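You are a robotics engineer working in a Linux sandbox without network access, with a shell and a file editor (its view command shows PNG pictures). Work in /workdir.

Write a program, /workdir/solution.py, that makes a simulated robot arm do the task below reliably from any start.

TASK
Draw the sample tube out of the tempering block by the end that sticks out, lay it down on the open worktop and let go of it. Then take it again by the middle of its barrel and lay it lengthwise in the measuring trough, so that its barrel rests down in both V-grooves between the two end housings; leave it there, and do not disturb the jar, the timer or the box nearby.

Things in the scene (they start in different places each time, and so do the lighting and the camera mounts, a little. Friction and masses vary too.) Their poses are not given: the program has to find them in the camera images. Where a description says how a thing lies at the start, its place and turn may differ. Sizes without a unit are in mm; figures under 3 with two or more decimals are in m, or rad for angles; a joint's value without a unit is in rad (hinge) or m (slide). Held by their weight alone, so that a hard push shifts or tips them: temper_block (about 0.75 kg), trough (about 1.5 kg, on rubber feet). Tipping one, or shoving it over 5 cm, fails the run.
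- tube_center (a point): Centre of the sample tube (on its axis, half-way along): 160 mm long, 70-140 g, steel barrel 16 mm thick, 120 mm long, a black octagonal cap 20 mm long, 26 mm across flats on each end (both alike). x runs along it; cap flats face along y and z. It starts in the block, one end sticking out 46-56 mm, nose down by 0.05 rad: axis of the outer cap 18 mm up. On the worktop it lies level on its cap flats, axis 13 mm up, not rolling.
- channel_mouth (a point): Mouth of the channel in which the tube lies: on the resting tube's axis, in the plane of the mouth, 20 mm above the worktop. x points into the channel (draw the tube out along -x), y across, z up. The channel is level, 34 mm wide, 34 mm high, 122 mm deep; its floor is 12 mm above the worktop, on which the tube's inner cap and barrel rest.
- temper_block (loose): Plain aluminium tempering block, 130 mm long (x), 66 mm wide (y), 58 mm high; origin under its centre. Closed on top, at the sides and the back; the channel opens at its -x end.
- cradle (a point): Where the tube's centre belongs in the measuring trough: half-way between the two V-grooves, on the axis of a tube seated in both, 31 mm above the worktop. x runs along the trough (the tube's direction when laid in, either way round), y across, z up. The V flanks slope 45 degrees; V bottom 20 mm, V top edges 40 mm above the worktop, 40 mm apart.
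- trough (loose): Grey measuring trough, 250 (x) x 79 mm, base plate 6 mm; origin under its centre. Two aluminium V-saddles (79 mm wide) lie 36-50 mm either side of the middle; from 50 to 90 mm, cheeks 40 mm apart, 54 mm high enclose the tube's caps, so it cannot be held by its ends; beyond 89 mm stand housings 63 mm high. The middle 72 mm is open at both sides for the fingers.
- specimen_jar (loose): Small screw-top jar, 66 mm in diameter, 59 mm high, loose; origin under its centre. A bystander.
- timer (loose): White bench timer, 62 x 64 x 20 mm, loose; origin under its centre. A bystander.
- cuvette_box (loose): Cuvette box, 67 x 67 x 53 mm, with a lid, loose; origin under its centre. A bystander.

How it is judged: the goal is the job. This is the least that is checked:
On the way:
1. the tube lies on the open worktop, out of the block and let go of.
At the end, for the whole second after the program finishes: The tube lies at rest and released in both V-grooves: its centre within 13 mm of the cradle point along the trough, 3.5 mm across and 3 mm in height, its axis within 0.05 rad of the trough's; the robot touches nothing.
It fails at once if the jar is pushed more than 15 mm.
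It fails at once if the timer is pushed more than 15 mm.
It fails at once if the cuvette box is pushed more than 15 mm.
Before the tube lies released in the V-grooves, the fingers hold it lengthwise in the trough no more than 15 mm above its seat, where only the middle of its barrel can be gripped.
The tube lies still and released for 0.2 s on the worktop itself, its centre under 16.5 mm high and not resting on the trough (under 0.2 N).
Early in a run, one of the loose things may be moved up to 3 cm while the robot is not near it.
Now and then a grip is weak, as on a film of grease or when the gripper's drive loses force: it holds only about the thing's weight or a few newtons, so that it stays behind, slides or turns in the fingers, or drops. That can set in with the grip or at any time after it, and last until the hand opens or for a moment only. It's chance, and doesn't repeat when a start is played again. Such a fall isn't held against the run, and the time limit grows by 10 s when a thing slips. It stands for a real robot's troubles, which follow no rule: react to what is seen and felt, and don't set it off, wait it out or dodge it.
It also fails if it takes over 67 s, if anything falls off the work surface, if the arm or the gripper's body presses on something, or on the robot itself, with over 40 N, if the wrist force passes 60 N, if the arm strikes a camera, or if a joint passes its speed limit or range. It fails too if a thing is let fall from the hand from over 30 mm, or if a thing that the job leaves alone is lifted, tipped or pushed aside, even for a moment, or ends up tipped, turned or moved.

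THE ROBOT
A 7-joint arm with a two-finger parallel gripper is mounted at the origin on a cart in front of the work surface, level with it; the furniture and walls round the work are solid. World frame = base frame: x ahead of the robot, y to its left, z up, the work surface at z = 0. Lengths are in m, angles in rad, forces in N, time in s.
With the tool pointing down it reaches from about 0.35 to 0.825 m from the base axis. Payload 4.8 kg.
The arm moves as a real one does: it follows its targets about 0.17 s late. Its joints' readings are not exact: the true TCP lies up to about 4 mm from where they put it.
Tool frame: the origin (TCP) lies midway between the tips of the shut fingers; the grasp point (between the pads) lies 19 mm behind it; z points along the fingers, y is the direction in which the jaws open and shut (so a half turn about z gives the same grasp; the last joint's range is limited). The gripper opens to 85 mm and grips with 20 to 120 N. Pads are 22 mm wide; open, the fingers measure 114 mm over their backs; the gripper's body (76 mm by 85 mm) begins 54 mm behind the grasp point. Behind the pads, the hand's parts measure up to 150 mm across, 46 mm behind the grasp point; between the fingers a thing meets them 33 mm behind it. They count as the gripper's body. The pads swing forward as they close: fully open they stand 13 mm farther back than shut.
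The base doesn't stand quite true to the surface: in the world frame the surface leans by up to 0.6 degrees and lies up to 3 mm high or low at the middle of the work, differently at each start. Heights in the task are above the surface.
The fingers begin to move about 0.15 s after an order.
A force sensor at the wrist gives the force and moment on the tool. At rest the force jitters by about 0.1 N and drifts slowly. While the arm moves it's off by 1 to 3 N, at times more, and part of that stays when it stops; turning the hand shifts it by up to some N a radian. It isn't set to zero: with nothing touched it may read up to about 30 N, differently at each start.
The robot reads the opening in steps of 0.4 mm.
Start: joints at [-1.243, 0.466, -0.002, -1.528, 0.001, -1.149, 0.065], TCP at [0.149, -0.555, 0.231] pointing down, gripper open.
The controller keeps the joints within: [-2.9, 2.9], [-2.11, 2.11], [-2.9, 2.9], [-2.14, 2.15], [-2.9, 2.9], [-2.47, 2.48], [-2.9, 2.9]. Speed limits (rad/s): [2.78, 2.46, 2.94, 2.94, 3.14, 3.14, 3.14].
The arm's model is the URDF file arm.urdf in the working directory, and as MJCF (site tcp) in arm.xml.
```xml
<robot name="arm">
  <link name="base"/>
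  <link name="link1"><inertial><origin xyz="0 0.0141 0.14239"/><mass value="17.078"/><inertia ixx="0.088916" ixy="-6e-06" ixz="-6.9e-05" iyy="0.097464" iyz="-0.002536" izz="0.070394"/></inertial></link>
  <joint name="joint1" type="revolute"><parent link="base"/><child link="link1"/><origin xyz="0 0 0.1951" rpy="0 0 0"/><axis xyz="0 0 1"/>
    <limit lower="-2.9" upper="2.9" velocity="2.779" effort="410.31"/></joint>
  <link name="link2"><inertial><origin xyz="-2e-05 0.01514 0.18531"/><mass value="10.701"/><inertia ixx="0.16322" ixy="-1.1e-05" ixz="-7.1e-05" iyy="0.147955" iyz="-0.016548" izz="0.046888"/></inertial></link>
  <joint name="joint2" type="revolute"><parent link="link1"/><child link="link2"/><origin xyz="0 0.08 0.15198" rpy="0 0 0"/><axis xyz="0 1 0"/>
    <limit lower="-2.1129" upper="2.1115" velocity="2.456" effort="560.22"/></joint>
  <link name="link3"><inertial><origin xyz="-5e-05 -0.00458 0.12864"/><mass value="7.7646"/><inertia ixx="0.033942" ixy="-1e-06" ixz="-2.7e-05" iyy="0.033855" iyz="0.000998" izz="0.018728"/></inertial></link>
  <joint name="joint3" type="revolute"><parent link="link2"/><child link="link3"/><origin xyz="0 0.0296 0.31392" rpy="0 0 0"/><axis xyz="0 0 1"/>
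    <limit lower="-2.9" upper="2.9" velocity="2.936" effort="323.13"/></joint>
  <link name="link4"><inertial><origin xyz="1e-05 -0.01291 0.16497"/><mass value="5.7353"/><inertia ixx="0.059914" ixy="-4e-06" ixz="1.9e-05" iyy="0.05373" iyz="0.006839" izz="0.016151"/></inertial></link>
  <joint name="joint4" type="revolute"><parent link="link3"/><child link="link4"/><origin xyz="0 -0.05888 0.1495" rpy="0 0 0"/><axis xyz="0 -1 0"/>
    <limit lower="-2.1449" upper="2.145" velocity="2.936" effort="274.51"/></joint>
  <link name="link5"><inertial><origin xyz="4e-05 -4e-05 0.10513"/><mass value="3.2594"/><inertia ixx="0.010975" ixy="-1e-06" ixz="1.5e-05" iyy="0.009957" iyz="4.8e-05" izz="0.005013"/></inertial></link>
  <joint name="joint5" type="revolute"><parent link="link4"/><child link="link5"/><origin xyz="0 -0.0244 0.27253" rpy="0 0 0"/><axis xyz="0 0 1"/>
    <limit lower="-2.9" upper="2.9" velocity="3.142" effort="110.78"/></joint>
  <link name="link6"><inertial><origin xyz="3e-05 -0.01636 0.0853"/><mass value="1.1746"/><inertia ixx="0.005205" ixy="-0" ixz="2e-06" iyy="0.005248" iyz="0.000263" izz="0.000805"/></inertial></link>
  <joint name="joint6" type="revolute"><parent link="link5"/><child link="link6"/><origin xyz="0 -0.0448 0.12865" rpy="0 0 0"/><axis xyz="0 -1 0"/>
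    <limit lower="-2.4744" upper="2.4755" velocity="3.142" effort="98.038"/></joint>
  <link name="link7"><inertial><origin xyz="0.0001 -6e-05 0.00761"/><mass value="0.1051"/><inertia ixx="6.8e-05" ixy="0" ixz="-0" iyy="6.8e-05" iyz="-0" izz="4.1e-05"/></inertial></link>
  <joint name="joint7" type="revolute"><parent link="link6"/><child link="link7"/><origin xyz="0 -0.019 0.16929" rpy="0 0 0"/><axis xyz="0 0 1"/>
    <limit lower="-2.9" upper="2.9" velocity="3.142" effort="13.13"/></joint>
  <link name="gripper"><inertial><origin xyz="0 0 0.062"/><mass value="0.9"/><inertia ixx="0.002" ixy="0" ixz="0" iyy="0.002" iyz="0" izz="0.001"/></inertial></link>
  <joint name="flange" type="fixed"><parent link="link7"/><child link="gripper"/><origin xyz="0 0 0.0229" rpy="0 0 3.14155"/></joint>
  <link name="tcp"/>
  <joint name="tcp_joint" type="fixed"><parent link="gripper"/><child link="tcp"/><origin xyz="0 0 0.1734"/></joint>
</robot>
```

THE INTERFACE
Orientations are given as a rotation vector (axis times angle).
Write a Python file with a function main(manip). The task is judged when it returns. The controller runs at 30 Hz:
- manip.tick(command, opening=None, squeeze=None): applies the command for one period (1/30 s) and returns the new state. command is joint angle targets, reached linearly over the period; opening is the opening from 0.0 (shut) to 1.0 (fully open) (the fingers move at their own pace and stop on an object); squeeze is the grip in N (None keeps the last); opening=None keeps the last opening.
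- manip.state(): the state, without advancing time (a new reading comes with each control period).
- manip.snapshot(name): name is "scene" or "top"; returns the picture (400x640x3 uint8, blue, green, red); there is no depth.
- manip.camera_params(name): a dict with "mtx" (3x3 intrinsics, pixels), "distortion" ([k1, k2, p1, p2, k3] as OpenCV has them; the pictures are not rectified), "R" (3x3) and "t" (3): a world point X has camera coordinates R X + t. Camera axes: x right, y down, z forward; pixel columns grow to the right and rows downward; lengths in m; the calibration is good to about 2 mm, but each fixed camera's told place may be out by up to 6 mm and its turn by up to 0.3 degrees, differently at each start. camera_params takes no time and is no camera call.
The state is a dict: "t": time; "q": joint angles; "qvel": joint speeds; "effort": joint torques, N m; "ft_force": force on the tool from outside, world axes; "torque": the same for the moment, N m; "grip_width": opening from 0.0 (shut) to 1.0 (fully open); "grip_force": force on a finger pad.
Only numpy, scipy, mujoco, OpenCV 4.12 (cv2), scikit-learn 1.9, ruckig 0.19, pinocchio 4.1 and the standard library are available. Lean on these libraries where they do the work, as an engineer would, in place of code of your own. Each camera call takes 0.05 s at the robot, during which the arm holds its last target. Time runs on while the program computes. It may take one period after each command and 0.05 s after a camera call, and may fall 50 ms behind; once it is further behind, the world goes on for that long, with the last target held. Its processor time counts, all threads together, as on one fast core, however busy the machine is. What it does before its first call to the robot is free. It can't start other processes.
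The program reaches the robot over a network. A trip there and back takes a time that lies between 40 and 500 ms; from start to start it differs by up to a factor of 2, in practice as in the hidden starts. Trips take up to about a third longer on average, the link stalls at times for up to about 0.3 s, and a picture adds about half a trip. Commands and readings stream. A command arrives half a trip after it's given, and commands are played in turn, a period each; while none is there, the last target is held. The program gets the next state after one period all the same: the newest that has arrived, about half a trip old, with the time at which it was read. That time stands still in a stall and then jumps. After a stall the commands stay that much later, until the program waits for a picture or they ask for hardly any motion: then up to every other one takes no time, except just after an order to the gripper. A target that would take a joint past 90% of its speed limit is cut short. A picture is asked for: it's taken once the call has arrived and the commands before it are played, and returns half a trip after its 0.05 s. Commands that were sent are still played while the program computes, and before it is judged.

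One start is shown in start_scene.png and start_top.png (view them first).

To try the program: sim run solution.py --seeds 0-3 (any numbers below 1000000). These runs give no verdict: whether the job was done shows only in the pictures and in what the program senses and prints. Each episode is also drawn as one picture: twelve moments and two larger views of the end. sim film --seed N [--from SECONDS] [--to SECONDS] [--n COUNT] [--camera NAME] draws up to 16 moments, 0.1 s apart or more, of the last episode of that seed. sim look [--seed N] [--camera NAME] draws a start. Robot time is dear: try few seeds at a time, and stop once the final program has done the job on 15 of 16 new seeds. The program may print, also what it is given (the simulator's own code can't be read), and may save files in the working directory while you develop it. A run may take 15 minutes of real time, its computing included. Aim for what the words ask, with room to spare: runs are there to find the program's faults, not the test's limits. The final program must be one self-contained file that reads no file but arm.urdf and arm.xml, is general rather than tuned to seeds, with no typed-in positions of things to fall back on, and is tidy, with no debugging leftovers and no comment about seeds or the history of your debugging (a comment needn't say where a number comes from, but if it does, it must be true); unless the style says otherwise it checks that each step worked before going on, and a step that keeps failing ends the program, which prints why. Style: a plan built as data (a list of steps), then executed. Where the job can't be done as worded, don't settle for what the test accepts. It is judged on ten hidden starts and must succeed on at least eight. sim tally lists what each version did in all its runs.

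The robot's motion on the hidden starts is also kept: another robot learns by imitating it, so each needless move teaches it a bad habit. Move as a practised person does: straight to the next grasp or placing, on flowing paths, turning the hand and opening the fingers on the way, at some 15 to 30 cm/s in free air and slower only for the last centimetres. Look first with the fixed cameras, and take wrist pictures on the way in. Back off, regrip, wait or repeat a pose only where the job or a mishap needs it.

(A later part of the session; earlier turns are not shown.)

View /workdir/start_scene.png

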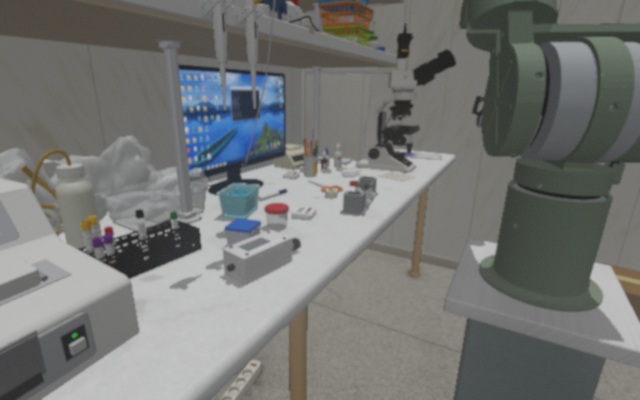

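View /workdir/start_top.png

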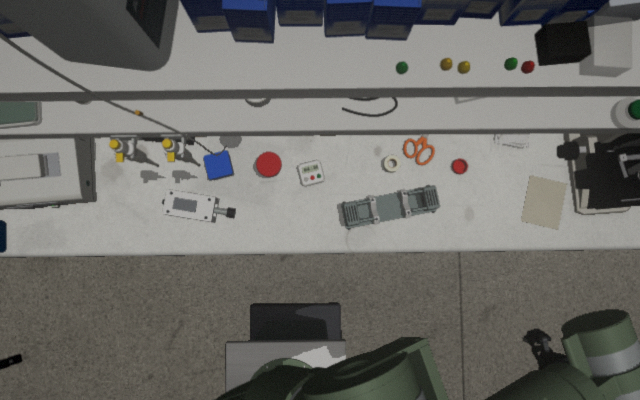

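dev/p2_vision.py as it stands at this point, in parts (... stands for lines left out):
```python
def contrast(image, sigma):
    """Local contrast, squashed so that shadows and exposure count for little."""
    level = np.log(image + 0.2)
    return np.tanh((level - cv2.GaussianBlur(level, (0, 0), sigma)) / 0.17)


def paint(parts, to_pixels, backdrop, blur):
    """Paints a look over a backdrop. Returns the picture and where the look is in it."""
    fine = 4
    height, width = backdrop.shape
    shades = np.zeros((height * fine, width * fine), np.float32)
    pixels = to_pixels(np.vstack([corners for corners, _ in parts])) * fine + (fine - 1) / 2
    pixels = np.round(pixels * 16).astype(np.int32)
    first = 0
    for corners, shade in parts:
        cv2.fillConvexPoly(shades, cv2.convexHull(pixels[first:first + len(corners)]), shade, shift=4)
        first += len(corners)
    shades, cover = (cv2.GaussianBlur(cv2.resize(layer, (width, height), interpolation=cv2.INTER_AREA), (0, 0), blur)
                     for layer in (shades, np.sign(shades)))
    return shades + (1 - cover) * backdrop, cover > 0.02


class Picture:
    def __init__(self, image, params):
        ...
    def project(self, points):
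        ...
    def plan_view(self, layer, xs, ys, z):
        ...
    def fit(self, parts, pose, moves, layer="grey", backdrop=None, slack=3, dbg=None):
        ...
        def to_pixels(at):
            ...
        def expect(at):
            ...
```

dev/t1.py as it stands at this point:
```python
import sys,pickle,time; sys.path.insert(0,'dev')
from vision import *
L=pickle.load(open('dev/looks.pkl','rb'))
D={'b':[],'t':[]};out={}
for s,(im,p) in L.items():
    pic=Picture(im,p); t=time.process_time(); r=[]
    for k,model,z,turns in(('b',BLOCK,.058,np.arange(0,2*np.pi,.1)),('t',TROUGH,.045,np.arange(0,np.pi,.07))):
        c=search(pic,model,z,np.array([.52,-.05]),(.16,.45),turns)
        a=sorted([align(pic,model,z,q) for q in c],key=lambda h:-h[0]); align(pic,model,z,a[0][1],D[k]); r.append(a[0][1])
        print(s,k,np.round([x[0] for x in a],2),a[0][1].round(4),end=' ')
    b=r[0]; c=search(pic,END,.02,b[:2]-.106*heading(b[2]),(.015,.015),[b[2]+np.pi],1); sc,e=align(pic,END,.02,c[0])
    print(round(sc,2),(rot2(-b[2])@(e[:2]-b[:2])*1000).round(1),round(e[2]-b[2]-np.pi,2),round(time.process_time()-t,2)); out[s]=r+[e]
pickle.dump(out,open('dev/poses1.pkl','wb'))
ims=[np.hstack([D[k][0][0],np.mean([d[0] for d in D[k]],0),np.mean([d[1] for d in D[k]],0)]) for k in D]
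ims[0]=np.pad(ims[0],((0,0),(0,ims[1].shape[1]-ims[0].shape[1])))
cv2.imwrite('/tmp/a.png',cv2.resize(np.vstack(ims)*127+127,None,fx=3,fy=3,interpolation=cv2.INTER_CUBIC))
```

```bash
cd /workdir; cat > solution.py <<'E'
"""Draws the sample tube out of the tempering block, lays it on the worktop, takes it again by
the middle of its barrel and lays it in the measuring trough.

Things are found by painting simple models of them and fitting these to the camera pictures.
The arm is fitted in the same way, which takes out the errors of the cameras and the joints.
The job is a list of steps (make_plan); after a mishap the list is made anew from a fresh look.

A place is (x, y, yaw) and a pose is (x, y, z, yaw, pitch, roll), both as the top camera has them.
The hand's pose is that of the point where it holds the tube's axis, x along the tube, z up.
The tube's pose is that of the centre of its leading cap, x pointing away from the barrel.
"""
import itertools
from collections import Counter
from typing import NamedTuple

import cv2
import mujoco
import numpy as np
import ruckig
from scipy.spatial.transform import Rotation

cv2.setNumThreads(1)

PERIOD = 1 / 30
SIDES = (-1, 1)
QUADRANTS = list(itertools.product(SIDES, SIDES))

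# The tube, the block and the trough.
CAP_TO_MIDDLE = 0.070
LYING_Z, SEATED_Z = 0.013, 0.031
STORED_Z, STORED_PITCH = 0.018, 0.05
CHANNEL_Z = 0.0285            # a tube on this level has the same play above and below
BLOCK_HALF = 0.065
BARREL_PLAY = 0.009

# The hand.
FULL_GAP = 0.085
HOLD_DEPTH = 0.007            # the tube's axis is held this far behind the shut fingertips
WRIST_HEIGHT = 0.359          # joint 6 above the held axis
GAP, NARROW_GAP = 0.044, 0.036
CAP_GRIP, BARREL_GRIP = 40, 20
CAP_WIDTHS, BARREL_WIDTHS = (0.020, 0.030), (0.010, 0.019)

# The motion.
TRAVEL, BRISK, NEAR, CREEP = 0.28, 0.18, 0.10, 0.009
HOVER_Z, CARRY_Z, LOOKOUT_Z = 0.085, 0.094, 0.14
LAY_PITCH, LAY_RISE = -0.03, 0.0025     # the far cap lands first: the pads let it give way
SEAT_PITCH = 0.05                       # likewise one saddle is met first
MARGIN = 0.008
BUMP_FORCE = 12.0
MAX_TRIES = 3

# The work cell.
WORK_AREA = np.array([[0.37, -0.52], [0.68, 0.42]])
SHELF_Y, SHELF_X = (-0.03, 0.03), (0.585, 0.555)   # the wrist stays short of the shelf and its pipettes


class Mishap(Exception):
    """A step did not work, and a new try may."""


class Stuck(Exception):
    """There is no safe way to go on."""


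# ---------------------------------------------------------------- geometry

def rot2(angle):
    return np.array([[np.cos(angle), -np.sin(angle)], [np.sin(angle), np.cos(angle)]])


def heading(angle):
    return np.array([np.cos(angle), np.sin(angle)])


def wrap(angle, period=2 * np.pi):
    return (angle + period / 2) % period - period / 2


def orientation(pose):
    return Rotation.from_euler("ZYX", pose[..., 3:]).as_matrix()


def carried(points, poses):
    """Points given in a frame, for one pose of the frame or several."""
    return points @ orientation(poses).swapaxes(-1, -2) + poses[..., None, :3]


def placed(place, z=0.0, pitch=0.0, roll=0.0):
    return np.array([place[0], place[1], z, place[2], pitch, roll])


def place_of(pose):
    return pose[[0, 1, 3]]


def along(pose, distance):
    return np.concatenate([pose[..., :3] + distance * orientation(pose)[..., 0], pose[..., 3:]], -1)


def changed(pose, z=0.0, pitch=0.0):
    return pose + [0, 0, z, 0, pitch, 0]


def smoothstep(share):
    share = np.clip(share, 0, 1)
    return share * share * (3 - 2 * share)


# ---------------------------------------------------------------- how things look
# A look is a list of convex parts (corners, shade), painted in that order. The builders
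# take mm, and a shade is a brightness as a share of the worktop's.

def hull(corners, shade):
    return [(np.array(corners, float) / 1000, shade)]


def plate(xs, ys, z, shade):
    return hull([(x, y, z) for x in xs for y in ys], shade)


def ring(radius, count=16):
    return [radius * heading((k + 0.5) * 2 * np.pi / count) for k in range(count)]


def disc(x, y, z, radius, shade):
    return hull([(x + u, y + v, z) for u, v in ring(radius)], shade)


def cuboid(xs, ys, zs, top, side):
    return hull(list(itertools.product(xs, ys, zs)), side) + plate(xs, ys, zs[1], top)


def post(radius, zs, shade, y=0):
    return hull([(u, y + v, z) for z in zs for u, v in ring(radius)], shade)


def rod(xs, radius, top, side):
    outline = [(x, u, v) for x in xs for u, v in ring(radius * 1.08, 8)]
    return hull(outline, side) + plate(xs, (-radius / 2, radius / 2), radius, top)


def block_look(from_above=True):
    knob = hull([(x, u, 30 + v) for x in (68, 75) for u, v in ring(7)], 0.2)
    parts = cuboid((-65, 65), (-33, 33), (0, 58), 1.03, 0.58) + plate((-20, 40), (-15, 15), 58, 0.62)
    for sx, sy in QUADRANTS:
        parts += disc(49.5 * sx, 24 * sy, 58.5, 3.5, 0.25)
    return knob + parts if from_above else parts + knob


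def trough_look():
    parts = []
    for sx, sy in QUADRANTS:
        parts += disc(112 * sx, 31 * sy, 3, 7, 0.3)
    parts += cuboid((-125, 125), (-34, 34), (0, 6), 0.62, 0.5)
    for sx, sy in QUADRANTS:
        parts += cuboid((36 * sx, 50 * sx), (0, 30 * sy), (6, 20), 0.45, 0.45)
        parts += cuboid((50 * sx, 90 * sx), (20 * sy, 26 * sy), (6, 54), 0.4, 0.4)
        parts += cuboid((89 * sx, 122 * sx), (0, 29 * sy), (6, 63), 0.36, 0.36)
    for sx, sy in QUADRANTS:
        for flank in (((0, 20), (20, 40)), ((39, 22), (30, 40))):
            parts += hull([(x * sx, y * sy, z) for x in (36, 50) for y, z in flank], 0.76)
        parts += plate((36 * sx, 50 * sx), (20 * sy, 31 * sy), 40, 1.0)
        parts += disc(43 * sx, 25.5 * sy, 41, 3, 0.35)
        parts += plate((50 * sx, 90 * sx), (20 * sy, 26 * sy), 54, 0.7)
    for sx in SIDES:
        parts += plate((89 * sx, 122 * sx), (-29, 29), 63, 0.68)
        for x in (95, 102, 109, 116):
            parts += plate((x * sx - 1.2, x * sx + 1.2), (-21, 21), 63, 0.28)
    return parts


def timer_look():
    parts = cuboid((-32, 32), (-32, 32), (0, 14), 0.75, 0.75) + plate((-29, 29), (-29, 29), 20, 1.05)
    parts += plate((-22, 22), (3, 22), 20, 0.85)
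    for digits in ((-16, -2), (9, 21)):
        parts += plate(digits, (8, 18), 20, 0.4)
    for x, shade in ((-17.5, 0.8), (0, 0.35), (17.5, 0.33)):
        parts += disc(x, -13, 21, 5.8, shade)
    return parts


def tube_look(length=160):
    """The whole tube, or a length of it from the leading cap on."""
    parts = rod((max(10 - length, -130), -10), 8, 0.9, 0.55) + rod((-10, 10), 13, 0.24, 0.17)
    return parts + (rod((-150, -130), 13, 0.24, 0.17) if length == 160 else [])


def finger_joints(gap):
    """The pivots (y, z) in mm of one finger's linkage in the hand's frame."""
    reach = 500 * gap - 5.5
    palm, drive = np.array([[13.2, 101.8], [30.6, 107.8]]) - [0, 1000 * HOLD_DEPTH]
    inner = palm + [reach, -np.sqrt(57.5 ** 2 - reach ** 2)]
    knuckle = drive + rot2(np.arcsin(reach / 57.5) - 0.7) @ [31.5, 3.8]
    return palm, inner, inner + [18, 6.5], knuckle, drive


def hand_look(gap):
    palm, inner, outer, knuckle, drive = finger_joints(gap)
    zs = np.array([78, 97, 173.4, 200]) - 1000 * HOLD_DEPTH
    parts = post(37, zs[1:3], 0.08) + post(32, zs[2:], 0.4) + cuboid((-25, 25), (-20, 20), zs[:2], 0.08, 0.08)
    links = [(palm, inner, 14.5, 5), (inner, outer, 5, 6.5), (outer, knuckle, 12, 5.5), (knuckle, drive, 3, 4)]
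    for side in SIDES:
        parts += cuboid((-11, 11), side * (500 * gap + np.array([0, 9])), inner[1] - [44.5, 4], 0.34, 0.34)
        for a, b, depth, radius in links:
            ends = [end + corner for end in (a, b) for corner in ring(radius, 8)]
            parts += hull([(x, side * y, z) for x in (-depth, depth) for y, z in ends], 0.08)
    return parts


def wrist_look():
    """The drums round joint 6, in the frame of link 6."""
    drums = [((90, 128), 48, 0.55), ((60, 90), 48, 0.85), ((30, 60), 52, 0.5), ((2, 30), 48, 0.85),
             ((-6, 2), 42, 0.15), ((-10, -6), 40, 0.9), ((-33, -10), 48, 0.55)]
    parts = post(38, (60, 170), 0.6, y=-19)
    for ys, radius, shade in drums:
        parts += hull([(u, y, v) for y in ys for u, v in ring(radius, 24)], shade)
    return parts


# ---------------------------------------------------------------- the things

class Kind(NamedTuple):
    look: list
    layer: str        # the layer of a picture in which it stands out
    level: float      # the height of what is seen from above
    period: float     # the turn after which it looks the same; 0 for any
    solids: list      # upright prisms in mm: x, y, half length, half width, corner radius, height


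KINDS = {
    "block": Kind(block_look(), "grey", 0.058, 2 * np.pi, [(0, 0, 65, 33, 0, 58)]),
    "trough": Kind(trough_look(), "grey", 0.045, np.pi,
                   [(0, 0, 125, 39, 0, 6)]
                   + [(43 * sx, 0, 7, 39, 0, 23) for sx in SIDES]
                   + [(107 * sx, 0, 18, 31, 0, 63) for sx in SIDES]
                   + [(43 * sx, 27 * sy, 7, 12, 0, 40) for sx, sy in QUADRANTS]
                   + [(70 * sx, 24 * sy, 20, 4, 0, 54) for sx, sy in QUADRANTS]),
    "jar": Kind(disc(0, 0, 57, 33.5, 0.25), "red", 0.057, 0, [(0, 0, 33, 33, 33, 59)]),
    "box": Kind(plate((-33, 33), (-33, 33), 52, 0.25), "blue", 0.052, np.pi / 2, [(0, 0, 34, 34, 0, 53)]),
    "timer": Kind(timer_look(), "grey", 0.020, 2 * np.pi, [(0, 0, 32, 32, 4, 22)]),
}
TUBE_XS = np.linspace(-0.150, 0.010, 25)
TUBE_POINTS = np.outer(TUBE_XS, [1, 0, 0])
TUBE_RADII = np.where(np.abs(TUBE_XS + CAP_TO_MIDDLE) > 0.059, 0.013, 0.008)
TUBE_RIMS = np.array([[x, *(radius * heading(k * np.pi / 4))] for x, radius in zip(TUBE_XS, TUBE_RADII)
                      for k in range(8)])


def hand_points(gap):
    """Points over the outside of the fingers and the underside of the gripper's body."""
    _, inner, outer, knuckle, _ = finger_joints(gap)
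    tip = np.array([500 * gap, inner[1] - 44.5])
    profile = np.array([[11, *tip], [11, *(tip + [9, 0])], [11, *(tip + [9, 31])], [14, *(outer + [3, -6])],
                        [14, *(outer + [7, 0])], [14, *(knuckle + [7, 0])]])
    edge = np.vstack([np.linspace(a, b, 4) for a, b in zip(profile, profile[1:])])
    fingers = [edge * [sx, sy, 1] for sx in (-1, 0, 1) for sy in SIDES]
    links = [[20 * sx, inner[0] * sy, inner[1] - 5] for sx, sy in QUADRANTS]
    return np.vstack(fingers + [links, [[u, v, 66] for u, v in ring(40)]]) / 1000


# ---------------------------------------------------------------- seeing

PLANE_MOVES = np.eye(6)[[0, 1, 3]] * [[0.001], [0.001], [0.02]]
GOOD_FIT = 0.45


def contrast(image, sigma=2.0):
    """Local contrast, squashed so that shadows and exposure count for little."""
    level = np.log(image + 0.2)
    return np.tanh((level - cv2.GaussianBlur(level, (0, 0), sigma)) / 0.17)


def paint(look, to_pixels, backdrop, blur):
    """Paints a look over a backdrop. Returns the picture and where the look is in it."""
    fine = 4
    height, width = backdrop.shape
    shades = np.zeros((height * fine, width * fine), np.float32)
    pixels = to_pixels(np.vstack([corners for corners, _ in look])) * fine + (fine - 1) / 2
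    pixels = np.round(pixels * 16).astype(np.int32)
    first = 0
    for corners, shade in look:
        cv2.fillConvexPoly(shades, cv2.convexHull(pixels[first:first + len(corners)]), shade, shift=4)
        first += len(corners)
    shades, cover = (cv2.GaussianBlur(cv2.resize(layer, (width, height), interpolation=cv2.INTER_AREA), (0, 0), blur)
                     for layer in (shades, np.sign(shades)))
    return shades + (1 - cover) * backdrop, cover > 0.02


class Camera:
    def __init__(self, manip, name):
        params = manip.camera_params(name)
        self.K, self.lens, self.R, self.t = (np.array(params[key], float) for key in ("mtx", "distortion", "R", "t"))
        self.blur = {"top": 0.65, "scene": 1.25}[name]

    def project(self, points):
        ray = points @ self.R.T + self.t
        flat = ray[..., :2] / ray[..., 2:]
        r2 = (flat * flat).sum(-1, keepdims=True)
        k1, k2, _, _, k3 = self.lens
        return flat * (1 + r2 * (k1 + r2 * (k2 + r2 * k3))) * np.diag(self.K)[:2] + self.K[:2, 2]

    def across(self, point):
        """The two directions square to the line of sight to a point: level, and upward."""
        ray = point + self.R.T @ self.t
        level = np.cross(ray, [0, 0, 1])
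        axes = np.array([level, np.cross(level, ray)])
        return axes / np.linalg.norm(axes, axis=1, keepdims=True)

    def free_of(self, bodies):
        """Which pixels are not hidden by the convex bodies."""
        free = np.ones((400, 640), np.uint8)
        for corners in bodies:
            cv2.fillConvexPoly(free, cv2.convexHull(self.project(corners).round().astype(np.int32)), 0)
        return free


class Picture:
    def __init__(self, camera, image, hidden_by=()):
        self.camera = camera
        self.free = camera.free_of(hidden_by)
        blue, green, red = cv2.split(image.astype(np.float32))
        grey = 0.11 * blue + 0.59 * green + 0.3 * red
        self.layers = {"grey": grey / np.percentile(grey[::4, ::4], 85),
                       "red": np.minimum((green + 8) / (red + 8) / 0.7, 1),
                       "blue": np.minimum((red + 8) / (blue + 8) / 0.7, 1)}

    def plan_view(self, image, xs, ys, z):
        """An image of this camera's resampled on a level grid: columns along xs, rows along ys."""
        grid = np.stack(np.broadcast_arrays(xs[None], ys[:, None], z), -1)
        return cv2.remap(image, self.camera.project(grid).astype(np.float32), None, cv2.INTER_LINEAR,
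                         borderMode=cv2.BORDER_REPLICATE)

    def search(self, look, layer, level, area, turns, count):
        """The likeliest few places of a look whose origin lies within an area."""
        cell = 0.004
        half = int(max(np.linalg.norm(corners[:, :2], axis=1).max() for corners, _ in look) / cell) + 4
        xs, ys = (np.arange(low - half * cell, high + (half + 1) * cell, cell) for low, high in area.T)
        seen = contrast(cv2.GaussianBlur(self.plan_view(self.layers[layer], xs, ys, level), (0, 0), 0.6), 2.5)
        seen *= self.plan_view(self.free, xs, ys, level)
        image, mask = paint(look, lambda corners: corners[:, :2] / cell + half,
                            np.ones((2 * half + 1,) * 2, np.float32), 0.8)
        upright = np.dstack([contrast(image, 2.5) * mask, mask]).astype(np.float32)
        hits = []
        for turn in turns:
            spin = cv2.getRotationMatrix2D((half, half), -np.degrees(turn), 1)
            pattern, support = cv2.split(cv2.warpAffine(upright, spin, mask.shape))
            energy = cv2.matchTemplate(seen * seen, support, cv2.TM_CCORR) + 0.2 * (pattern ** 2).sum()
            _, score, _, (i, j) = cv2.minMaxLoc(cv2.matchTemplate(seen, pattern, cv2.TM_CCORR) / np.sqrt(energy))
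            hits.append((score, np.array([xs[i + half], ys[j + half], turn])))
        places = []
        for _, place in sorted(hits, key=lambda hit: -hit[0]):
            if all(np.abs((place - other) / [0.015, 0.015, 0.3]).max() > 1 for other in places):
                places.append(place)
        return places[:count]

    def fit(self, look, pose, moves=PLANE_MOVES, layer="grey", slack=2, backdrop=None):
        """Adjusts a pose along the moves (each of about half a pixel, the first two being shifts) until the
        painted look agrees with the picture; it may be slack pixels off at first.
        Returns the agreement, which is 1 at best, and the pose."""
        project = self.camera.project
        outline = project(carried(np.vstack([corners for corners, _ in look]), pose))
        low = np.maximum(outline.min(0).astype(int) - slack - 6, 0)
        high = np.maximum(outline.max(0).astype(int) + slack + 7, 0)
        window = np.s_[low[1]:high[1], low[0]:high[0]]
        free = self.free[window] > 0
        if min(free.shape) < 2 * slack + 12:
            return 0.0, pose
        seen = contrast(self.layers[layer][window]) * free
        behind = np.ones_like(seen) if backdrop is None else backdrop.layers[layer][window]

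        def expect(at):
            image, where = paint(look, lambda corners: project(carried(corners, at)) - low, behind, self.camera.blur)
            return contrast(image), where

        expected, mask = expect(pose)
        match = cv2.matchTemplate(seen, (expected * mask)[slack:-slack, slack:-slack], cv2.TM_CCORR)
        pixels_per_move = project(pose[:3] + moves[:2, :3]) - project(pose[:3])
        pose = pose + np.linalg.solve(pixels_per_move.T, np.array(cv2.minMaxLoc(match)[3]) - slack) @ moves[:2]
        for sweep in range(14):
            expected, whole = expect(pose)
            mask = whole & free
            if mask.sum() <= 0.35 * whole.sum():
                return 0.0, pose
            if sweep % 5 == 0:
                slopes = np.dstack([expect(pose + move)[0] - expect(pose - move)[0] for move in moves]) / 2
            error = (seen - expected)[mask]
            weighted = slopes[mask].T / (1 + (error / 0.4) ** 2)
            step = np.linalg.solve(weighted @ slopes[mask] + 1e-3 * np.eye(len(moves)), weighted @ error)
            pose = pose + np.clip(1.4 * step, -2, 2) @ moves
            if np.abs(step).max() < 0.04:
                break
        a, b = expected[mask], seen[mask]
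        return float(a @ b / np.sqrt((a @ a) * (b @ b) + 1e-6)), pose

    def shift_of(self, look, pose, backdrop=None):
        """How well a look is seen, and how far from its pose, square to the line of sight."""
        axes = self.camera.across(pose[:3])
        score, found = self.fit(look, pose, np.c_[axes, np.zeros((2, 3))] / 1000, slack=9, backdrop=backdrop)
        return score, axes @ (found - pose)[:3]

    def locate(self, kind, near=None):
        """The best fit (agreement, place) of a kind of thing: anywhere, or near an earlier place."""
        step = 0.01 / max(np.abs(corners[:, :2]).max() for corners, _ in kind.look)
        if near is None:
            area, turns = WORK_AREA, np.arange(0, max(kind.period, step), step)
        else:
            area = near[:2] + [[-0.04], [0.04]]
            turns = near[2] + (np.arange(-0.4, 0.41, step) if kind.period else np.zeros(1))
        best = 0.0, near
        for place in self.search(kind.look, kind.layer, kind.level, area, turns, 4):
            score, pose = self.fit(kind.look, placed(place), PLANE_MOVES[:3 if kind.period else 2], kind.layer)
            if score > best[0]:
                best = score, place_of(pose)
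            if score > 0.72:
                break
        return best

    def worktop_front(self, limit):
        """The x of the worktop's near edge: the strongest step from dark to bright short of a limit."""
        xs, ys = np.arange(limit - 0.2, limit, 0.002), np.arange(*WORK_AREA[:, 1], 0.005)
        level = np.log(self.plan_view(self.layers["grey"], xs, ys, 0.0) + 0.1)
        return xs[3 + np.argmax(np.median(level[:, 6:] - level[:, :-6], axis=0))]


# ---------------------------------------------------------------- what lies where

class Bench:
    def __init__(self):
        self.places = {}
        self.tube = None
        self.front = None

    def survey(self, picture):
        """Finds the things, or follows them from where they were; one that is hidden keeps its place."""
        for name, kind in KINDS.items():
            score, place = picture.locate(kind, self.places.get(name))
            if score > GOOD_FIT:
                self.places[name] = place
            elif name not in self.places:
                raise Stuck(f"the {name} is not to be seen")
        if self.front is None:
            self.front = picture.worktop_front(min(self.places[name][0] for name in ("block", "trough")) - 0.02)

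    def in_frame(self, name, points):
        place = self.places[name]
        return (points[..., :2] - place[:2]) @ rot2(place[2])

    def outward(self):
        """The yaw in which the tube is drawn."""
        return wrap(self.places["block"][2] + np.pi)

    def sticking_out(self, tube):
        """How far the leading end of the tube stands out beyond the plane of the mouth."""
        return -self.in_frame("block", tube)[0] - BLOCK_HALF + 0.010

    def in_block(self, tube):
        x, y = self.in_frame("block", along(tube, -0.150))
        return -BLOCK_HALF - 0.003 < x < BLOCK_HALF and abs(y) < 0.017

    def in_trough(self, tube):
        x, y = self.in_frame("trough", along(tube, -CAP_TO_MIDDLE))
        return abs(x) < 0.012 and abs(y) < 0.0035 and abs(wrap(tube[3] - self.places["trough"][2], np.pi)) < 0.05

    def beside(self, name, points):
        """For each solid of a thing: the level distance of the points from it, and its height."""
        solids = np.array(KINDS[name].solids) / 1000
        excess = np.abs(self.in_frame(name, points)[..., None, :] - solids[:, :2]) - solids[:, 2:4] + solids[:, 4:5]
        distance = np.linalg.norm(np.maximum(excess, 0), axis=-1) + np.minimum(excess.max(-1), 0) - solids[:, 4]
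        return distance, solids[:, 5]

    def clearance(self, points, but=None):
        """The least distance from the points to the things; negative within one."""
        points = points.reshape(-1, 3)
        least = 0.05
        for name in self.places.keys() - {but}:
            near = points[(np.abs(self.in_frame(name, points)) < [0.15, 0.06]).all(1) & (points[:, 2] < 0.09)]
            level, height = self.beside(name, near)
            above = near[:, 2:] - height
            outside = np.hypot(np.maximum(level, 0), np.maximum(above, 0))
            least = (outside + np.minimum(np.maximum(level, above), 0)).min(initial=least)
        return least

    def resting(self, place):
        """The tube at a place, sunk as far as what is under it allows."""
        tube = placed(place)
        points = carried(TUBE_POINTS, tube)
        floor = TUBE_RADII.copy()
        for name in self.places:
            level, height = self.beside(name, points)
            if name == "block" and self.in_block(tube):
                height = np.array([0.012])
            floor = np.maximum(floor, TUBE_RADII + np.where(level < 0.003, height, 0).max(1))
        slopes = np.linspace(-0.5, 0.5, 101)
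        middles = (floor - np.outer(slopes, TUBE_XS + CAP_TO_MIDDLE)).max(1)
        best = np.argmin(middles + 1e-3 * np.abs(slopes))
        return placed(place, middles[best] + slopes[best] * CAP_TO_MIDDLE, -np.arctan(slopes[best]))

    def find_stored_tube(self, picture):
        """Looks for the end that sticks out of the block. Returns the agreement and the tube's pose."""
        block, outward = self.places["block"], self.outward()
        lane = block[:2] + np.outer([0.095, 0.210], heading(outward))
        area = np.array([lane.min(0) - 0.02, lane.max(0) + 0.02])
        place = picture.search(tube_look(40), "grey", STORED_Z, area, [outward], 1)[0]
        length = self.sticking_out(placed(place))
        look = tube_look(np.clip(1000 * length - 12, 25, 135))
        if length < 0.075:
            score, tube = picture.fit(look, placed(place, STORED_Z, STORED_PITCH), PLANE_MOVES[:2])
        else:
            score, tube = picture.fit(look, self.resting(place))
        return score * self.in_block(tube), tube

    def find_free_tube(self, picture, area=WORK_AREA):
        """Looks for the whole tube. Returns the agreement and the tube's pose."""
        centred = [(corners + [CAP_TO_MIDDLE, 0, 0], shade) for corners, shade in tube_look()]
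        best = 0.0, None
        for place in picture.search(centred, "grey", 0.02, area, self.outward() + np.arange(-1.6, 1.6, 0.08), 4):
            score, tube = 0.0, along(placed(place), CAP_TO_MIDDLE)
            for _ in range(2):
                score, tube = picture.fit(tube_look(), self.resting(place_of(tube)))
            best = max(best, (score, tube), key=lambda hit: hit[0])
        return best


# ---------------------------------------------------------------- paths

class Leg(NamedTuple):
    via: np.ndarray       # one pose, or several to be passed in turn
    speed: float
    blend: float = 0.0    # the next leg sets in this far before the end


def progress(length, speed):
    """The distance covered after each period of a jerk-limited move from rest to rest."""
    request, move = ruckig.InputParameter(1), ruckig.Trajectory(1)
    request.current_position, request.target_position = [0.0], [length]
    request.max_velocity, request.max_acceleration, request.max_jerk = [speed], [0.7], [5.0]
    ruckig.Ruckig(1).calculate(request, move)
    times = np.minimum(np.arange(1, move.duration / PERIOD + 1) * PERIOD, move.duration)
    return np.array([move.at_time(time)[0][0] for time in times])


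def path(start, legs):
    """One pose per period. The legs overlap in time, which rounds the corners between them."""
    moves, begin, at = [], 0, start
    for leg in legs:
        via = np.vstack([at, leg.via])
        steps = np.diff(via, axis=0)
        lengths = np.maximum(np.linalg.norm(steps[:, :3], axis=1), 0.2 * np.abs(steps[:, 3:]).max(1))
        marks = np.r_[0, np.cumsum(lengths + 1e-6)]
        covered = progress(marks[-1], leg.speed)
        moves.append((begin, np.array([np.interp(covered, marks, column) for column in via.T]).T - at))
        begin += int(np.searchsorted(covered, marks[-1] - leg.blend - 1e-9))
        at = via[-1]
    ticks = np.arange(max(first + len(move) for first, move in moves))
    return start + sum(move[np.clip(ticks - first, 0, len(move) - 1)] * (ticks >= first)[:, None]
                       for first, move in moves)


def clearest(options, clearance, what, wanted=MARGIN):
    """The first of the options with room to spare, or else the one with the most room."""
    room, best = -np.inf, None
    for option in options:
        value = clearance(option)
        if value >= wanted:
            return option
        if value > room + 0.001:
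            room, best = value, option
    if room < 0:
        raise Stuck(f"there is no room to {what}")
    return best


def shelf_lean(pose):
    """The roll towards the robot that keeps the wrist's motor away from the shelf."""
    motor = 0.147 * max(0.0, -np.sin(np.arctan2(pose[1], pose[0]) + 0.07)) + 0.052
    excess = pose[0] + motor - np.interp(pose[1], SHELF_Y, SHELF_X)
    return -np.sin(pose[3]) * max(excess, 0.0) / WRIST_HEIGHT


def aloft(pose, z):
    """The pose at another height, leaning clear of the shelf."""
    return placed(place_of(pose), z, pose[4], shelf_lean(pose))


def plan_cap_grip(bench):
    """The hand's pose on the cap and its gap, leaning away from a thing that stands close."""
    upright = changed(bench.tube, pitch=-STORED_PITCH)
    lean = shelf_lean(upright)
    options = [(upright + [0, 0, 0, 0, 0, roll], gap) for roll in (lean, max(lean, 0.1), 0.18, 0.25)
               for gap in (GAP, NARROW_GAP)]
    return clearest(options, lambda option: bench.clearance(carried(hand_points(option[1]), option[0]), "block"),
                    "grip the cap")


def drawing(bench, grip, beyond, swing, rise):
    """The hand's poses while the inner cap runs down the middle of the channel to some way beyond the
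    mouth. The outer cap swings aside and rises by those shares of what the barrel's play allows."""
    block, outward = bench.places["block"], bench.outward()
    start = bench.sticking_out(bench.tube) - 0.150
    pulls = np.linspace(start, 0.010 + beyond, 30)[1:]
    freedom = np.minimum(BARREL_PLAY / np.maximum(-pulls, 1e-3), 0.33)
    inner = np.zeros((len(pulls), 6))
    inner[:, :2] = block[:2] + np.outer(BLOCK_HALF + pulls, heading(outward))
    inner[:, 2:5] = np.c_[np.full(len(pulls), CHANNEL_Z), outward + swing * freedom, -rise * freedom]
    hands = along(inner, 2 * CAP_TO_MIDDLE) + [0, 0, 0, 0, grip[4] - bench.tube[4], grip[5]]
    level = grip + np.outer(pulls - start, np.r_[heading(outward), 0, 0, 0, 0])
    return level + (hands - level) * smoothstep((pulls - start) / min(0.04, pulls[-1] - start))[:, None]


def plan_draw(bench, grip):
    """The draw: straight if the lane is free, else bending round or over what stands in it."""
    hand, tube = hand_points(0.026), carried(TUBE_RIMS, np.r_[0, 0, 0, 0, bench.tube[4] - grip[4], 0])
    points = np.vstack([hand, tube])
    bends = [(0, 0)] + [(side * share, rise * share) for share in (0.3, 0.5, 0.7, 0.9)
                        for side, rise in ((-1, 0), (1, 0), (0, 1), (-1, 1), (1, 1))]
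    options = (drawing(bench, grip, beyond, *bend) for bend in bends for beyond in (0.018, 0.008))
    return clearest(options, lambda poses: bench.clearance(carried(points, poses), "block"), "draw the tube out")


def plan_spot(bench, start):
    """The nearest place of the leading cap where the tube can lie and both grips have room."""
    hand = carried(hand_points(GAP), np.r_[0, 0, LAY_RISE, 0, LAY_PITCH - STORED_PITCH, 0])
    points = np.vstack([TUBE_RIMS] + [hand - [back, 0, 0] for back in (0, 0.035, CAP_TO_MIDDLE)])
    shifts = np.array(list(itertools.product(np.arange(-0.02, 0.26, 0.01), np.arange(-0.12, 0.121, 0.01),
                                             (0, -0.2, 0.2, -0.4, 0.4, 0.8, 1.2, 1.57))))
    shifts = shifts[np.argsort(np.linalg.norm(shifts * [1, 1, 0.15], axis=1))]
    spots = np.zeros((len(shifts), 6))
    spots[:, :2] = start[:2] + shifts[:, :2] @ rot2(start[3]).T
    spots[:, 2], spots[:, 3] = LYING_Z, start[3] + shifts[:, 2]
    axes = carried(TUBE_POINTS[::4], spots)
    fits = (axes[..., 0].min(1) > bench.front + 0.03) & (axes[..., 0].max(1) < SHELF_X[1])
    for name in bench.places:
        fits[fits] = bench.beside(name, axes[fits])[0].min((1, 2)) > 0.006
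    return clearest(spots[fits], lambda spot: bench.clearance(carried(points, spot)), "lay the tube down",
                    wanted=MARGIN - 0.001)


def plan_transfer(bench, start, goal, points, direct=True):
    """Legs to a goal: straight if that is clear, else up, across and down, as round as there is room for."""
    ends = min(bench.clearance(carried(points, pose)) for pose in ((start, goal) if direct else (start,)))
    options = [[Leg(goal, NEAR)]] if direct else []
    for share in (0.85, 0.6, 0.4, 0.15):
        options.append([Leg(aloft(start, max(start[2], CARRY_Z)), BRISK, share * max(CARRY_Z - start[2], 0)),
                        Leg(aloft(goal, CARRY_Z), TRAVEL, 0.012), Leg(goal, NEAR)])

    def room(legs):
        return bench.clearance(carried(points, path(start, legs[:2])[::2]))

    return clearest(options, room, "carry the tube", wanted=min(1.5 * MARGIN, ends - 0.001))


# ---------------------------------------------------------------- the arm

class Arm:
    TOOL = np.diag([1.0, -1.0, -1.0])     # from the hand's frame to the tool's
    DRIVEN = [0, 1, 3, 4, 5, 6]           # joint 3 only swings the elbow out for a near reach

    def __init__(self, manip):
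        self.manip = manip
        self.model = mujoco.MjModel.from_xml_path("arm.xml")
        self.data = mujoco.MjData(self.model)
        self.offset = np.zeros(3)         # from the top camera's frame to that of the joints' readings
        self.state = manip.state()
        self.fresh = True
        self.q = np.array(self.state["q"], float)
        self.pose = self.felt_pose()

    def forward(self, q):
        self.data.qpos[:] = q
        mujoco.mj_kinematics(self.model, self.data)
        frame = self.data.site_xmat[0].reshape(3, 3) @ self.TOOL
        return self.data.site_xpos[0] + HOLD_DEPTH * frame[:, 2], frame

    def felt_pose(self):
        point, frame = self.forward(self.state["q"])
        return np.r_[point - self.offset, Rotation.from_matrix(frame).as_euler("ZYX")]

    def link_pose(self, name, q):
        self.forward(q)
        body = self.data.body(name)
        return np.r_[body.xpos, Rotation.from_matrix(body.xmat.reshape(3, 3)).as_euler("ZYX")]

    def bodies(self, q):
        """Convex bodies round the forearm, the wrist, the hand's shaft and its knuckles."""
        parts = [("link5", post(66, (-220, 95), 1)),
                 ("link6", hull([(u, y, v) for y in (-38, 134) for u, v in ring(55)], 1)),
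                 ("link6", post(43, (0, 290), 1, y=-19)),
                 ("gripper", cuboid((-20, 20), (-72, 72), (55, 130), 1, 1))]
        return [carried(look[0][0], self.link_pose(name, q)) for name, look in parts]

    def solve(self, pose, q):
        point, frame = pose[:3] + self.offset, orientation(pose)
        span = np.linalg.norm(point + WRIST_HEIGHT * frame[:, 2] - [0, 0, 0.347])
        q, jacobian = q.copy(), np.zeros((6, 7))
        q[2] = -0.07 * np.logaddexp(0, (0.438 - span) / 0.01)
        for _ in range(30):
            at, turned = self.forward(q)
            error = np.r_[point - at, Rotation.from_matrix(frame @ turned.T).as_rotvec()]
            if np.abs(error).max() < 2e-5:
                break
            mujoco.mj_comPos(self.model, self.data)
            mujoco.mj_jac(self.model, self.data, jacobian[:3], jacobian[3:], at, self.model.site_bodyid[0])
            q[self.DRIVEN] += np.clip(np.linalg.solve(jacobian[:, self.DRIVEN], error), -0.3, 0.3)
        if np.abs(error).max() > 1e-3 or (np.abs(q) > self.model.jnt_range[:, 1] - 0.02).any():
            raise Stuck("the hand's path is out of the arm's reach")
        return q

    def set_offset(self, offset):
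        self.pose = self.pose + np.r_[self.offset - offset, 0, 0, 0]
        self.offset = offset

    def gap(self):
        return self.state["grip_width"] * FULL_GAP

    def tick(self, pose=None, gap=None, squeeze=None):
        if pose is not None:
            self.q, self.pose = self.solve(pose, self.q), pose
        before = self.state["t"]
        self.state = self.manip.tick(self.q, opening=None if gap is None else gap / FULL_GAP, squeeze=squeeze)
        self.fresh = self.state["t"] > before

    def wait_for(self, done, seconds):
        for _ in range(round(seconds / PERIOD)):
            if done():
                return True
            self.tick()
        return done()

    def settle(self):
        """Waits until the arm has caught up with its target."""
        self.wait_for(lambda: np.abs(self.state["qvel"]).max() < 0.03
                      and np.linalg.norm((self.felt_pose() - self.pose)[:3]) < 0.002, 1.5)

    def move(self, legs, gap=None, holding=None):
        """Follows the legs, setting the gap on the way. Stops at a bump, or when what is held is lost."""
        unloaded = self.state["ft_force"].copy()
        poses = path(self.pose, legs)
        for index, pose in enumerate(poses):
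            self.tick(pose, gap if index == 0 else None)
            if np.linalg.norm(self.state["ft_force"] - unloaded) > BUMP_FORCE:
                self.recoil(poses[:index + 1])
                raise Mishap("the hand bumped into something")
            if holding and self.gap() < holding[0]:
                self.brake(poses[index:])
                raise Mishap("the tube slipped out of the fingers")

    def brake(self, poses):
        for index in np.cumsum(np.linspace(0.9, 0.1, 7)):
            self.tick(np.array([np.interp(index, np.arange(len(poses)), column) for column in poses.T]))

    def recoil(self, poses):
        """Goes back along the poses passed, to a little before where the hand has got to."""
        reached = np.argmin(np.linalg.norm(poses[:, :3] - self.felt_pose()[:3], axis=1))
        back = poses[max(reached - 2, 0)]
        for pose in np.linspace(self.pose, back, 5)[1:]:
            self.tick(pose)
        self.settle()

    def lower_to_touch(self, legs, feel_below):
        """Follows the legs until the held tube is felt to touch. Returns whether it did."""
        loads = []
        for pose in path(self.pose, legs):
            self.tick(pose)
            if pose[2] < feel_below + 0.01:
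                self.wait_for(lambda: self.fresh, 0.5)
            if self.gap() < BARREL_WIDTHS[0]:
                raise Mishap("the tube slipped out of the fingers")
            jaws = orientation(pose)[:, 1]
            loads.append([self.state["ft_force"][2] / 3.5, self.state["torque"] @ jaws / 0.07])
            jump = np.abs(loads[-1] - np.median(loads[-14:-2] or loads, axis=0))
            if jump.max() > (1 if self.felt_pose()[2] < feel_below else 2):
                return True
        return False

    def close(self, squeeze, widths, what):
        """Shuts the fingers and checks that they have stopped on something of the right width."""
        start, gaps = self.gap(), [np.inf] * 2

        def stopped():
            if self.fresh:
                gaps.append(self.gap())
            return gaps[-1] < start - 0.003 and gaps[-3] - gaps[-1] < 0.0005

        self.tick(gap=0.0, squeeze=squeeze)
        self.wait_for(stopped, 2.0)
        if not widths[0] < self.gap() < widths[1]:
            raise Mishap(f"the fingers closed to {1000 * self.gap():.0f} mm, not on {what}")

    def opened(self, gap):
        if not self.wait_for(lambda: self.gap() > gap - 0.003, 2.0):
            raise Mishap("the fingers did not open")


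# ---------------------------------------------------------------- the steps

class Job:
    def __init__(self, manip):
        self.manip = manip
        self.arm = Arm(manip)
        self.bench = Bench()
        self.top, self.scene = Camera(manip, "top"), Camera(manip, "scene")
        self.empty_scene = None       # the scene camera's picture without the hand
        self.block_in_scene = None    # the block's pose by the scene camera
        self.block_shift = None       # and how far that camera saw it from where the top camera did
        self.calibrated = False
        self.tube_seen = False        # whether the top camera has shown the tube where it now lies
        self.in_hand = None           # the tube's pose in the hand's frame
        self.laid = False

    # Looking

    def snapshot(self, name):
        image = self.manip.snapshot(name)
        self.arm.state = self.manip.state()
        return image

    def top_picture(self):
        image = self.snapshot("top")
        return Picture(self.top, image, self.arm.bodies(self.arm.state["q"]))

    def scene_picture(self):
        return Picture(self.scene, self.snapshot("scene"))

    def look_round(self):
        """Finds the things and the tube, with the hand out of the way."""
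        top, scene = self.top_picture(), self.scene_picture()
        bench = self.bench
        bench.survey(top)
        score, bench.tube = bench.find_stored_tube(top)
        if score < 0.7 or bench.sticking_out(bench.tube) > 0.12:
            free = bench.find_free_tube(top)
            score, bench.tube = free if free[0] > min(score, 0.7) else (score, bench.tube)
        if score < GOOD_FIT:
            raise Mishap("the tube is not to be seen")
        self.tube_seen = True
        block = placed(bench.places["block"])
        score, shift = scene.shift_of(block_look(False), block)
        self.block_shift = shift if score > GOOD_FIT else None
        self.block_in_scene = scene.fit(block_look(False), block + np.r_[shift @ self.scene.across(block[:3]), 0, 0, 0])[1]
        self.empty_scene = scene

    def follow_block(self, scene):
        """Carries over any move of the block that the scene camera shows. Returns the move."""
        before = self.block_in_scene
        score, now = scene.fit(block_look(False), before, slack=3)
        if score < 0.7:
            fits = [scene.fit(block_look(False), before + [0, 0, 0, turn, 0, 0], slack=18) for turn in (-0.15, 0, 0.15)]
            score, now = max(fits + [(score, now)], key=lambda fit: fit[0])
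        if score < GOOD_FIT:
            raise Mishap("the block is not to be seen")
        move = place_of(now - before)
        if np.abs(move / [0.004, 0.004, 0.035]).max() < 1:
            return np.zeros(3)
        self.block_in_scene = now
        self.bench.places["block"] = self.bench.places["block"] + move
        return move

    def calibrate(self, top_image, scene):
        """Finds the offset between the top camera's frame and the joints' readings. That camera shows
        the wrist; the scene camera shows the hand beside the block, which also gives the height."""
        arm, q = self.arm, self.arm.state["q"]
        wrist = arm.link_pose("link6", q)
        score, seen = Picture(self.top, top_image, arm.bodies(q)[:1]).fit(wrist_look(), wrist, PLANE_MOVES[:2], slack=7)
        offset, spread = ((wrist - seen)[:3], 0.0013) if score > GOOD_FIT else (np.zeros(3), 0.004)
        doubt = np.diag([spread, spread, 0.003]) ** 2
        hand = arm.felt_pose() + np.r_[arm.offset, 0, 0, 0]
        score, hand_shift = scene.shift_of(hand_look(arm.gap()), hand, self.empty_scene)
        if score < GOOD_FIT or self.block_shift is None:
            raise Mishap("the hand is not to be seen beside the block")
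        axes = self.scene.across(placed(self.bench.places["block"])[:3])
        gain = doubt @ axes.T @ np.linalg.inv(axes @ doubt @ axes.T + np.diag([0.0013, 0.0007]) ** 2)
        arm.set_offset(offset + gain @ (self.block_shift - hand_shift - axes @ offset))
        self.calibrated = True

    def lookout(self, pose):
        """The nearest pose of the hand from which the arm leaves the top camera a view round a pose."""
        arm = self.arm
        view = carried(np.array([[x, y, 0] for x in np.linspace(-0.09, 0.09, 7) for y in (-0.035, 0.035)]), pose)
        columns, rows = np.clip(self.top.project(view).astype(int), 0, [639, 399]).T
        yaw = np.clip(arm.pose[3], -2.0, 0.0)
        options = [placed([*(reach * heading(azimuth)), yaw], LOOKOUT_Z)
                   for reach in (0.39, 0.43, 0.48) for azimuth in np.arange(-1.2, 0.2, 0.1)]
        options.sort(key=lambda option: np.linalg.norm(option[:2] - arm.pose[:2]))
        for option in options:
            if self.top.free_of(arm.bodies(arm.solve(option, arm.q)))[rows, columns].all():
                return option
        raise Stuck("the arm hides the tube from everywhere")

    def withdraw(self, pose):
        arm = self.arm
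        rise = aloft(arm.pose, max(arm.pose[2], CARRY_Z))
        arm.move([Leg(rise, BRISK, 0.035), Leg(self.lookout(pose), TRAVEL)])
        arm.settle()

    # Drawing the tube

    def reach_for_cap(self):
        grip, gap = plan_cap_grip(self.bench)
        self.arm.move([Leg(grip + [0, 0, HOVER_Z - grip[2], 0, 0, 0], TRAVEL)], gap=gap)
        self.arm.settle()

    def take_aim(self):
        """Looks again from above the cap: at the hand itself, and for things that have been moved."""
        bench = self.bench
        scene, top_image = self.scene_picture(), self.snapshot("top")
        if not self.calibrated:
            self.calibrate(top_image, scene)
        stored = bench.in_frame("block", bench.tube)
        turn = self.follow_block(scene)[2]
        block = bench.places["block"]
        bench.tube = np.r_[block[:2] + rot2(block[2]) @ stored, bench.tube[2:] + [0, turn, 0, 0]]
        bench.survey(Picture(self.top, top_image, self.arm.bodies(self.arm.state["q"])))
        bench.places["block"] = block

    def grip_cap(self):
        arm = self.arm
        grip, gap = plan_cap_grip(self.bench)
        above = grip + [0, 0, arm.pose[2] - grip[2], 0, 0, 0]
        arm.move([Leg(above, BRISK, 0.008), Leg(changed(grip, z=0.005), NEAR, 0.005), Leg(grip, 0.03)], gap=gap)
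        arm.settle()
        arm.close(CAP_GRIP, CAP_WIDTHS, "the cap")
        self.in_hand = np.r_[0, 0, 0, 0, self.bench.tube[4] - grip[4], 0]
        self.tube_seen = False

    def draw_out_and_lay_down(self):
        bench, arm = self.bench, self.arm
        draw = plan_draw(bench, arm.pose)
        straight = np.abs(draw[-1, 3:5] + [-bench.outward(), self.in_hand[4]]).max() < 0.01
        legs = [Leg(draw, NEAR if straight else 0.06, 0.004)] + self.laying_down(draw[-1])
        arm.move(legs, holding=CAP_WIDTHS)
        arm.settle()

    def laying_down(self, start):
        """The legs from a pose of the loaded hand down to a free spot, which becomes the tube's pose."""
        bench = self.bench
        bench.tube = plan_spot(bench, along(start, self.in_hand[0]))
        down = changed(along(bench.tube, -self.in_hand[0]), LAY_RISE, LAY_PITCH - self.in_hand[4])
        points = np.vstack([hand_points(self.arm.gap()), carried(TUBE_RIMS, self.in_hand)])
        *legs, last = plan_transfer(bench, start, changed(down, z=0.005), points)
        return legs + [last._replace(blend=0.004), Leg(down, 0.025)]

    def let_go(self):
        """Opens the fingers, and meanwhile checks that the block has stayed behind."""
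        self.arm.tick(gap=GAP)
        self.in_hand = None
        self.follow_block(self.scene_picture())
        self.arm.opened(GAP)
        if self.bench.in_block(self.bench.tube):
            raise Mishap("the block came along with the tube")

    # Taking it by the middle

    def middle_grip(self, pitch):
        return changed(along(self.bench.tube, -CAP_TO_MIDDLE), pitch=pitch)

    def slide_to_middle(self):
        self.arm.move([Leg(self.middle_grip(self.arm.pose[4]), BRISK)])

    def reach_for_middle(self):
        """Comes down on a tube that has been found lying somewhere."""
        bench = self.bench
        grips = [along(self.middle_grip(0.0), shift) for shift in (0, -0.01, 0.01)]
        options = [(grip, gap) for grip in grips for gap in (GAP, NARROW_GAP, 0.028)]
        grip, gap = clearest(options, lambda option: bench.clearance(carried(hand_points(option[1]), option[0])),
                             "grip the barrel", wanted=0.005)
        if grip[2] > 0.02:
            grip = aloft(grip, grip[2])
        self.arm.move([Leg(aloft(grip, max(HOVER_Z, grip[2] + 0.04)), TRAVEL, 0.015),
                       Leg(changed(grip, z=0.006), NEAR, 0.005), Leg(grip, 0.03)], gap=gap)

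    def grip_barrel(self):
        """Grips, and sees from above where the tube is in the hand and where the trough now stands."""
        bench, arm = self.bench, self.arm
        arm.settle()
        arm.close(BARREL_GRIP, BARREL_WIDTHS, "the barrel")
        top, hand = self.top_picture(), arm.felt_pose()
        ahead = (bench.tube - hand)[:2] @ heading(hand[3])
        expected = np.r_[hand[:2] + ahead * heading(hand[3]), bench.tube[2], hand[3], bench.tube[4], 0]
        score, cap = top.fit(tube_look(35), expected, PLANE_MOVES[:2], slack=3 if self.tube_seen else 9)
        if score > 0.6:
            ahead, aside = (cap - hand)[:2] @ rot2(hand[3])
            if abs(ahead - CAP_TO_MIDDLE) > 0.015 or abs(aside) > 0.008 or bench.in_block(cap):
                raise Mishap("the tube is not where it was laid")
            arm.set_offset(arm.offset - np.r_[aside * heading(hand[3] + np.pi / 2), 0])
        elif not self.tube_seen:
            raise Mishap("the tube's cap is not to be seen")
        score, place = top.locate(KINDS["trough"], bench.places["trough"])
        if score > GOOD_FIT:
            bench.places["trough"] = place
        self.in_hand = np.r_[ahead, 0, 0, 0, bench.tube[4] - arm.pose[4], 0]
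        self.tube_seen = self.laid = False

    # Laying it in the trough

    def lay_in_trough(self):
        bench, arm = self.bench, self.arm
        x, y, yaw = bench.places["trough"]
        cradle = placed([x, y, wrap(yaw - bench.outward(), np.pi) + bench.outward()], SEATED_Z)
        seat = changed(along(cradle, CAP_TO_MIDDLE - self.in_hand[0]), pitch=SEAT_PITCH - self.in_hand[4])
        seat = aloft(seat, seat[2])
        points = np.vstack([hand_points(arm.gap()), carried(TUBE_RIMS, self.in_hand)])
        above = changed(seat, z=0.011)
        if bench.in_trough(bench.tube):
            carry = [Leg(above, NEAR)]
        else:
            carry = plan_transfer(bench, arm.pose, above, points, direct=False)
        legs = carry[:-1] + [carry[-1]._replace(blend=0.002), Leg(changed(seat, z=-0.007), CREEP)]
        bench.tube = along(cradle, CAP_TO_MIDDLE)
        touched = arm.lower_to_touch(legs, above[2] + 0.002)
        arm.settle()
        if not touched:
            raise Mishap("the tube did not meet the V-grooves")
        if arm.pose[2] > SEATED_Z + 0.015:
            raise Mishap("the tube caught on something above the V-grooves")

    def release(self):
        self.arm.tick(gap=NARROW_GAP)
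        self.in_hand = None
        self.arm.opened(NARROW_GAP)
        self.laid = True

    def withdraw_and_check(self):
        bench = self.bench
        self.withdraw(placed(bench.places["trough"], SEATED_Z))
        top = self.top_picture()
        bench.survey(top)
        score, tube = bench.find_free_tube(top, bench.places["trough"][:2] + [[-0.03], [0.03]])
        if score < GOOD_FIT or not bench.in_trough(tube):
            raise Mishap("the tube does not lie in the V-grooves")

    # After a mishap

    def put_down(self):
        """Lays a tube that is still held back on the worktop."""
        arm = self.arm
        if self.bench.in_block(along(arm.pose, self.in_hand[0])):
            return
        arm.move(self.laying_down(arm.pose), holding=BARREL_WIDTHS)
        arm.settle()

    def back_off(self):
        """Opens the hand and takes it out of the top camera's view of where the tube should be."""
        arm = self.arm
        last_seen = along(self.bench.tube if self.in_hand is None else along(arm.pose, self.in_hand[0]), -CAP_TO_MIDDLE)
        self.in_hand = None
        if arm.gap() > 0.005:
            arm.tick(gap=max(arm.gap(), NARROW_GAP))
            arm.opened(NARROW_GAP)
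        self.withdraw(placed(place_of(last_seen), LYING_Z))

    def go_home(self):
        self.arm.move([Leg(aloft(self.arm.pose, LOOKOUT_Z), BRISK, 0.05), Leg(self.home, TRAVEL)])
        self.arm.settle()


# ---------------------------------------------------------------- the plan

DRAW = [Job.reach_for_cap, Job.take_aim, Job.grip_cap, Job.draw_out_and_lay_down, Job.let_go, Job.slide_to_middle]
PLACE = [Job.grip_barrel, Job.lay_in_trough, Job.release, Job.withdraw_and_check]


def make_plan(job):
    """The steps that remain, from where the tube has been found."""
    bench = job.bench
    if bench.in_block(bench.tube):
        return DRAW + PLACE
    if job.laid and bench.in_trough(bench.tube):
        return []
    return [Job.reach_for_middle] + PLACE


def make_recovery(job, failed):
    """The steps that lead from a mishap to a fresh look."""
    if failed is Job.look_round:
        return [Job.go_home, Job.look_round]
    if job.in_hand is not None and job.arm.gap() > BARREL_WIDTHS[0] and failed is not Job.put_down:
        return [Job.put_down, Job.back_off, Job.look_round]
    return [Job.back_off, Job.look_round]


def main(manip):
    job = Job(manip)
    job.home = job.arm.pose
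    plan, failures = [Job.look_round], Counter()
    while plan:
        step, *plan = plan
        try:
            step(job)
            if step is Job.look_round:
                plan = make_plan(job)
        except Mishap as mishap:
            print(f"{step.__name__}: {mishap}")
            failures[step] += 1
            if failures[step] == MAX_TRIES:
                print(f"Giving up: {step.__name__} has failed {MAX_TRIES} times.")
                return
            plan = make_recovery(job, step)
        except Stuck as reason:
            print(f"Giving up at {step.__name__}: {reason}.")
            return
    print("The tube lies in the V-grooves.")
E
cat > dev/t7.py <<'E'
import sys,pickle,time; sys.path.insert(0,'.')
from solution import *
np.set_printoptions(precision=3,suppress=True,linewidth=200)
L=pickle.load(open('dev/looks.pkl','rb')); out={}
class M:
    def __init__(s,p): s.p=p
    def camera_params(s,n): return s.p
for s,(im,p) in L.items():
    t=time.process_time(); pic=Picture(Camera(M(p),'top'),im); b=Bench(); sc=[]
    for n,k in KINDS.items():
        x,b.places[n]=pic.locate(k); sc.append(x)
    b.front=pic.worktop_front(min(b.places[n][0] for n in('block','trough'))-.02)
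    x,b.tube=b.find_stored_tube(pic); dt=time.process_time()-t
    print(s,np.array(sc+[x]),round(b.front,3),round(b.sticking_out(b.tube),3),b.in_frame('block',b.tube)[1].round(4),f'{dt:.2f}', 'free',round(b.find_free_tube(pic)[0],2))
    out[s]=(b.places,b.tube,b.front)
pickle.dump(out,open('dev/benches.pkl','wb'))
E
OMP_NUM_THREADS=1 OPENBLAS_NUM_THREADS=1 python dev/t7.py
```

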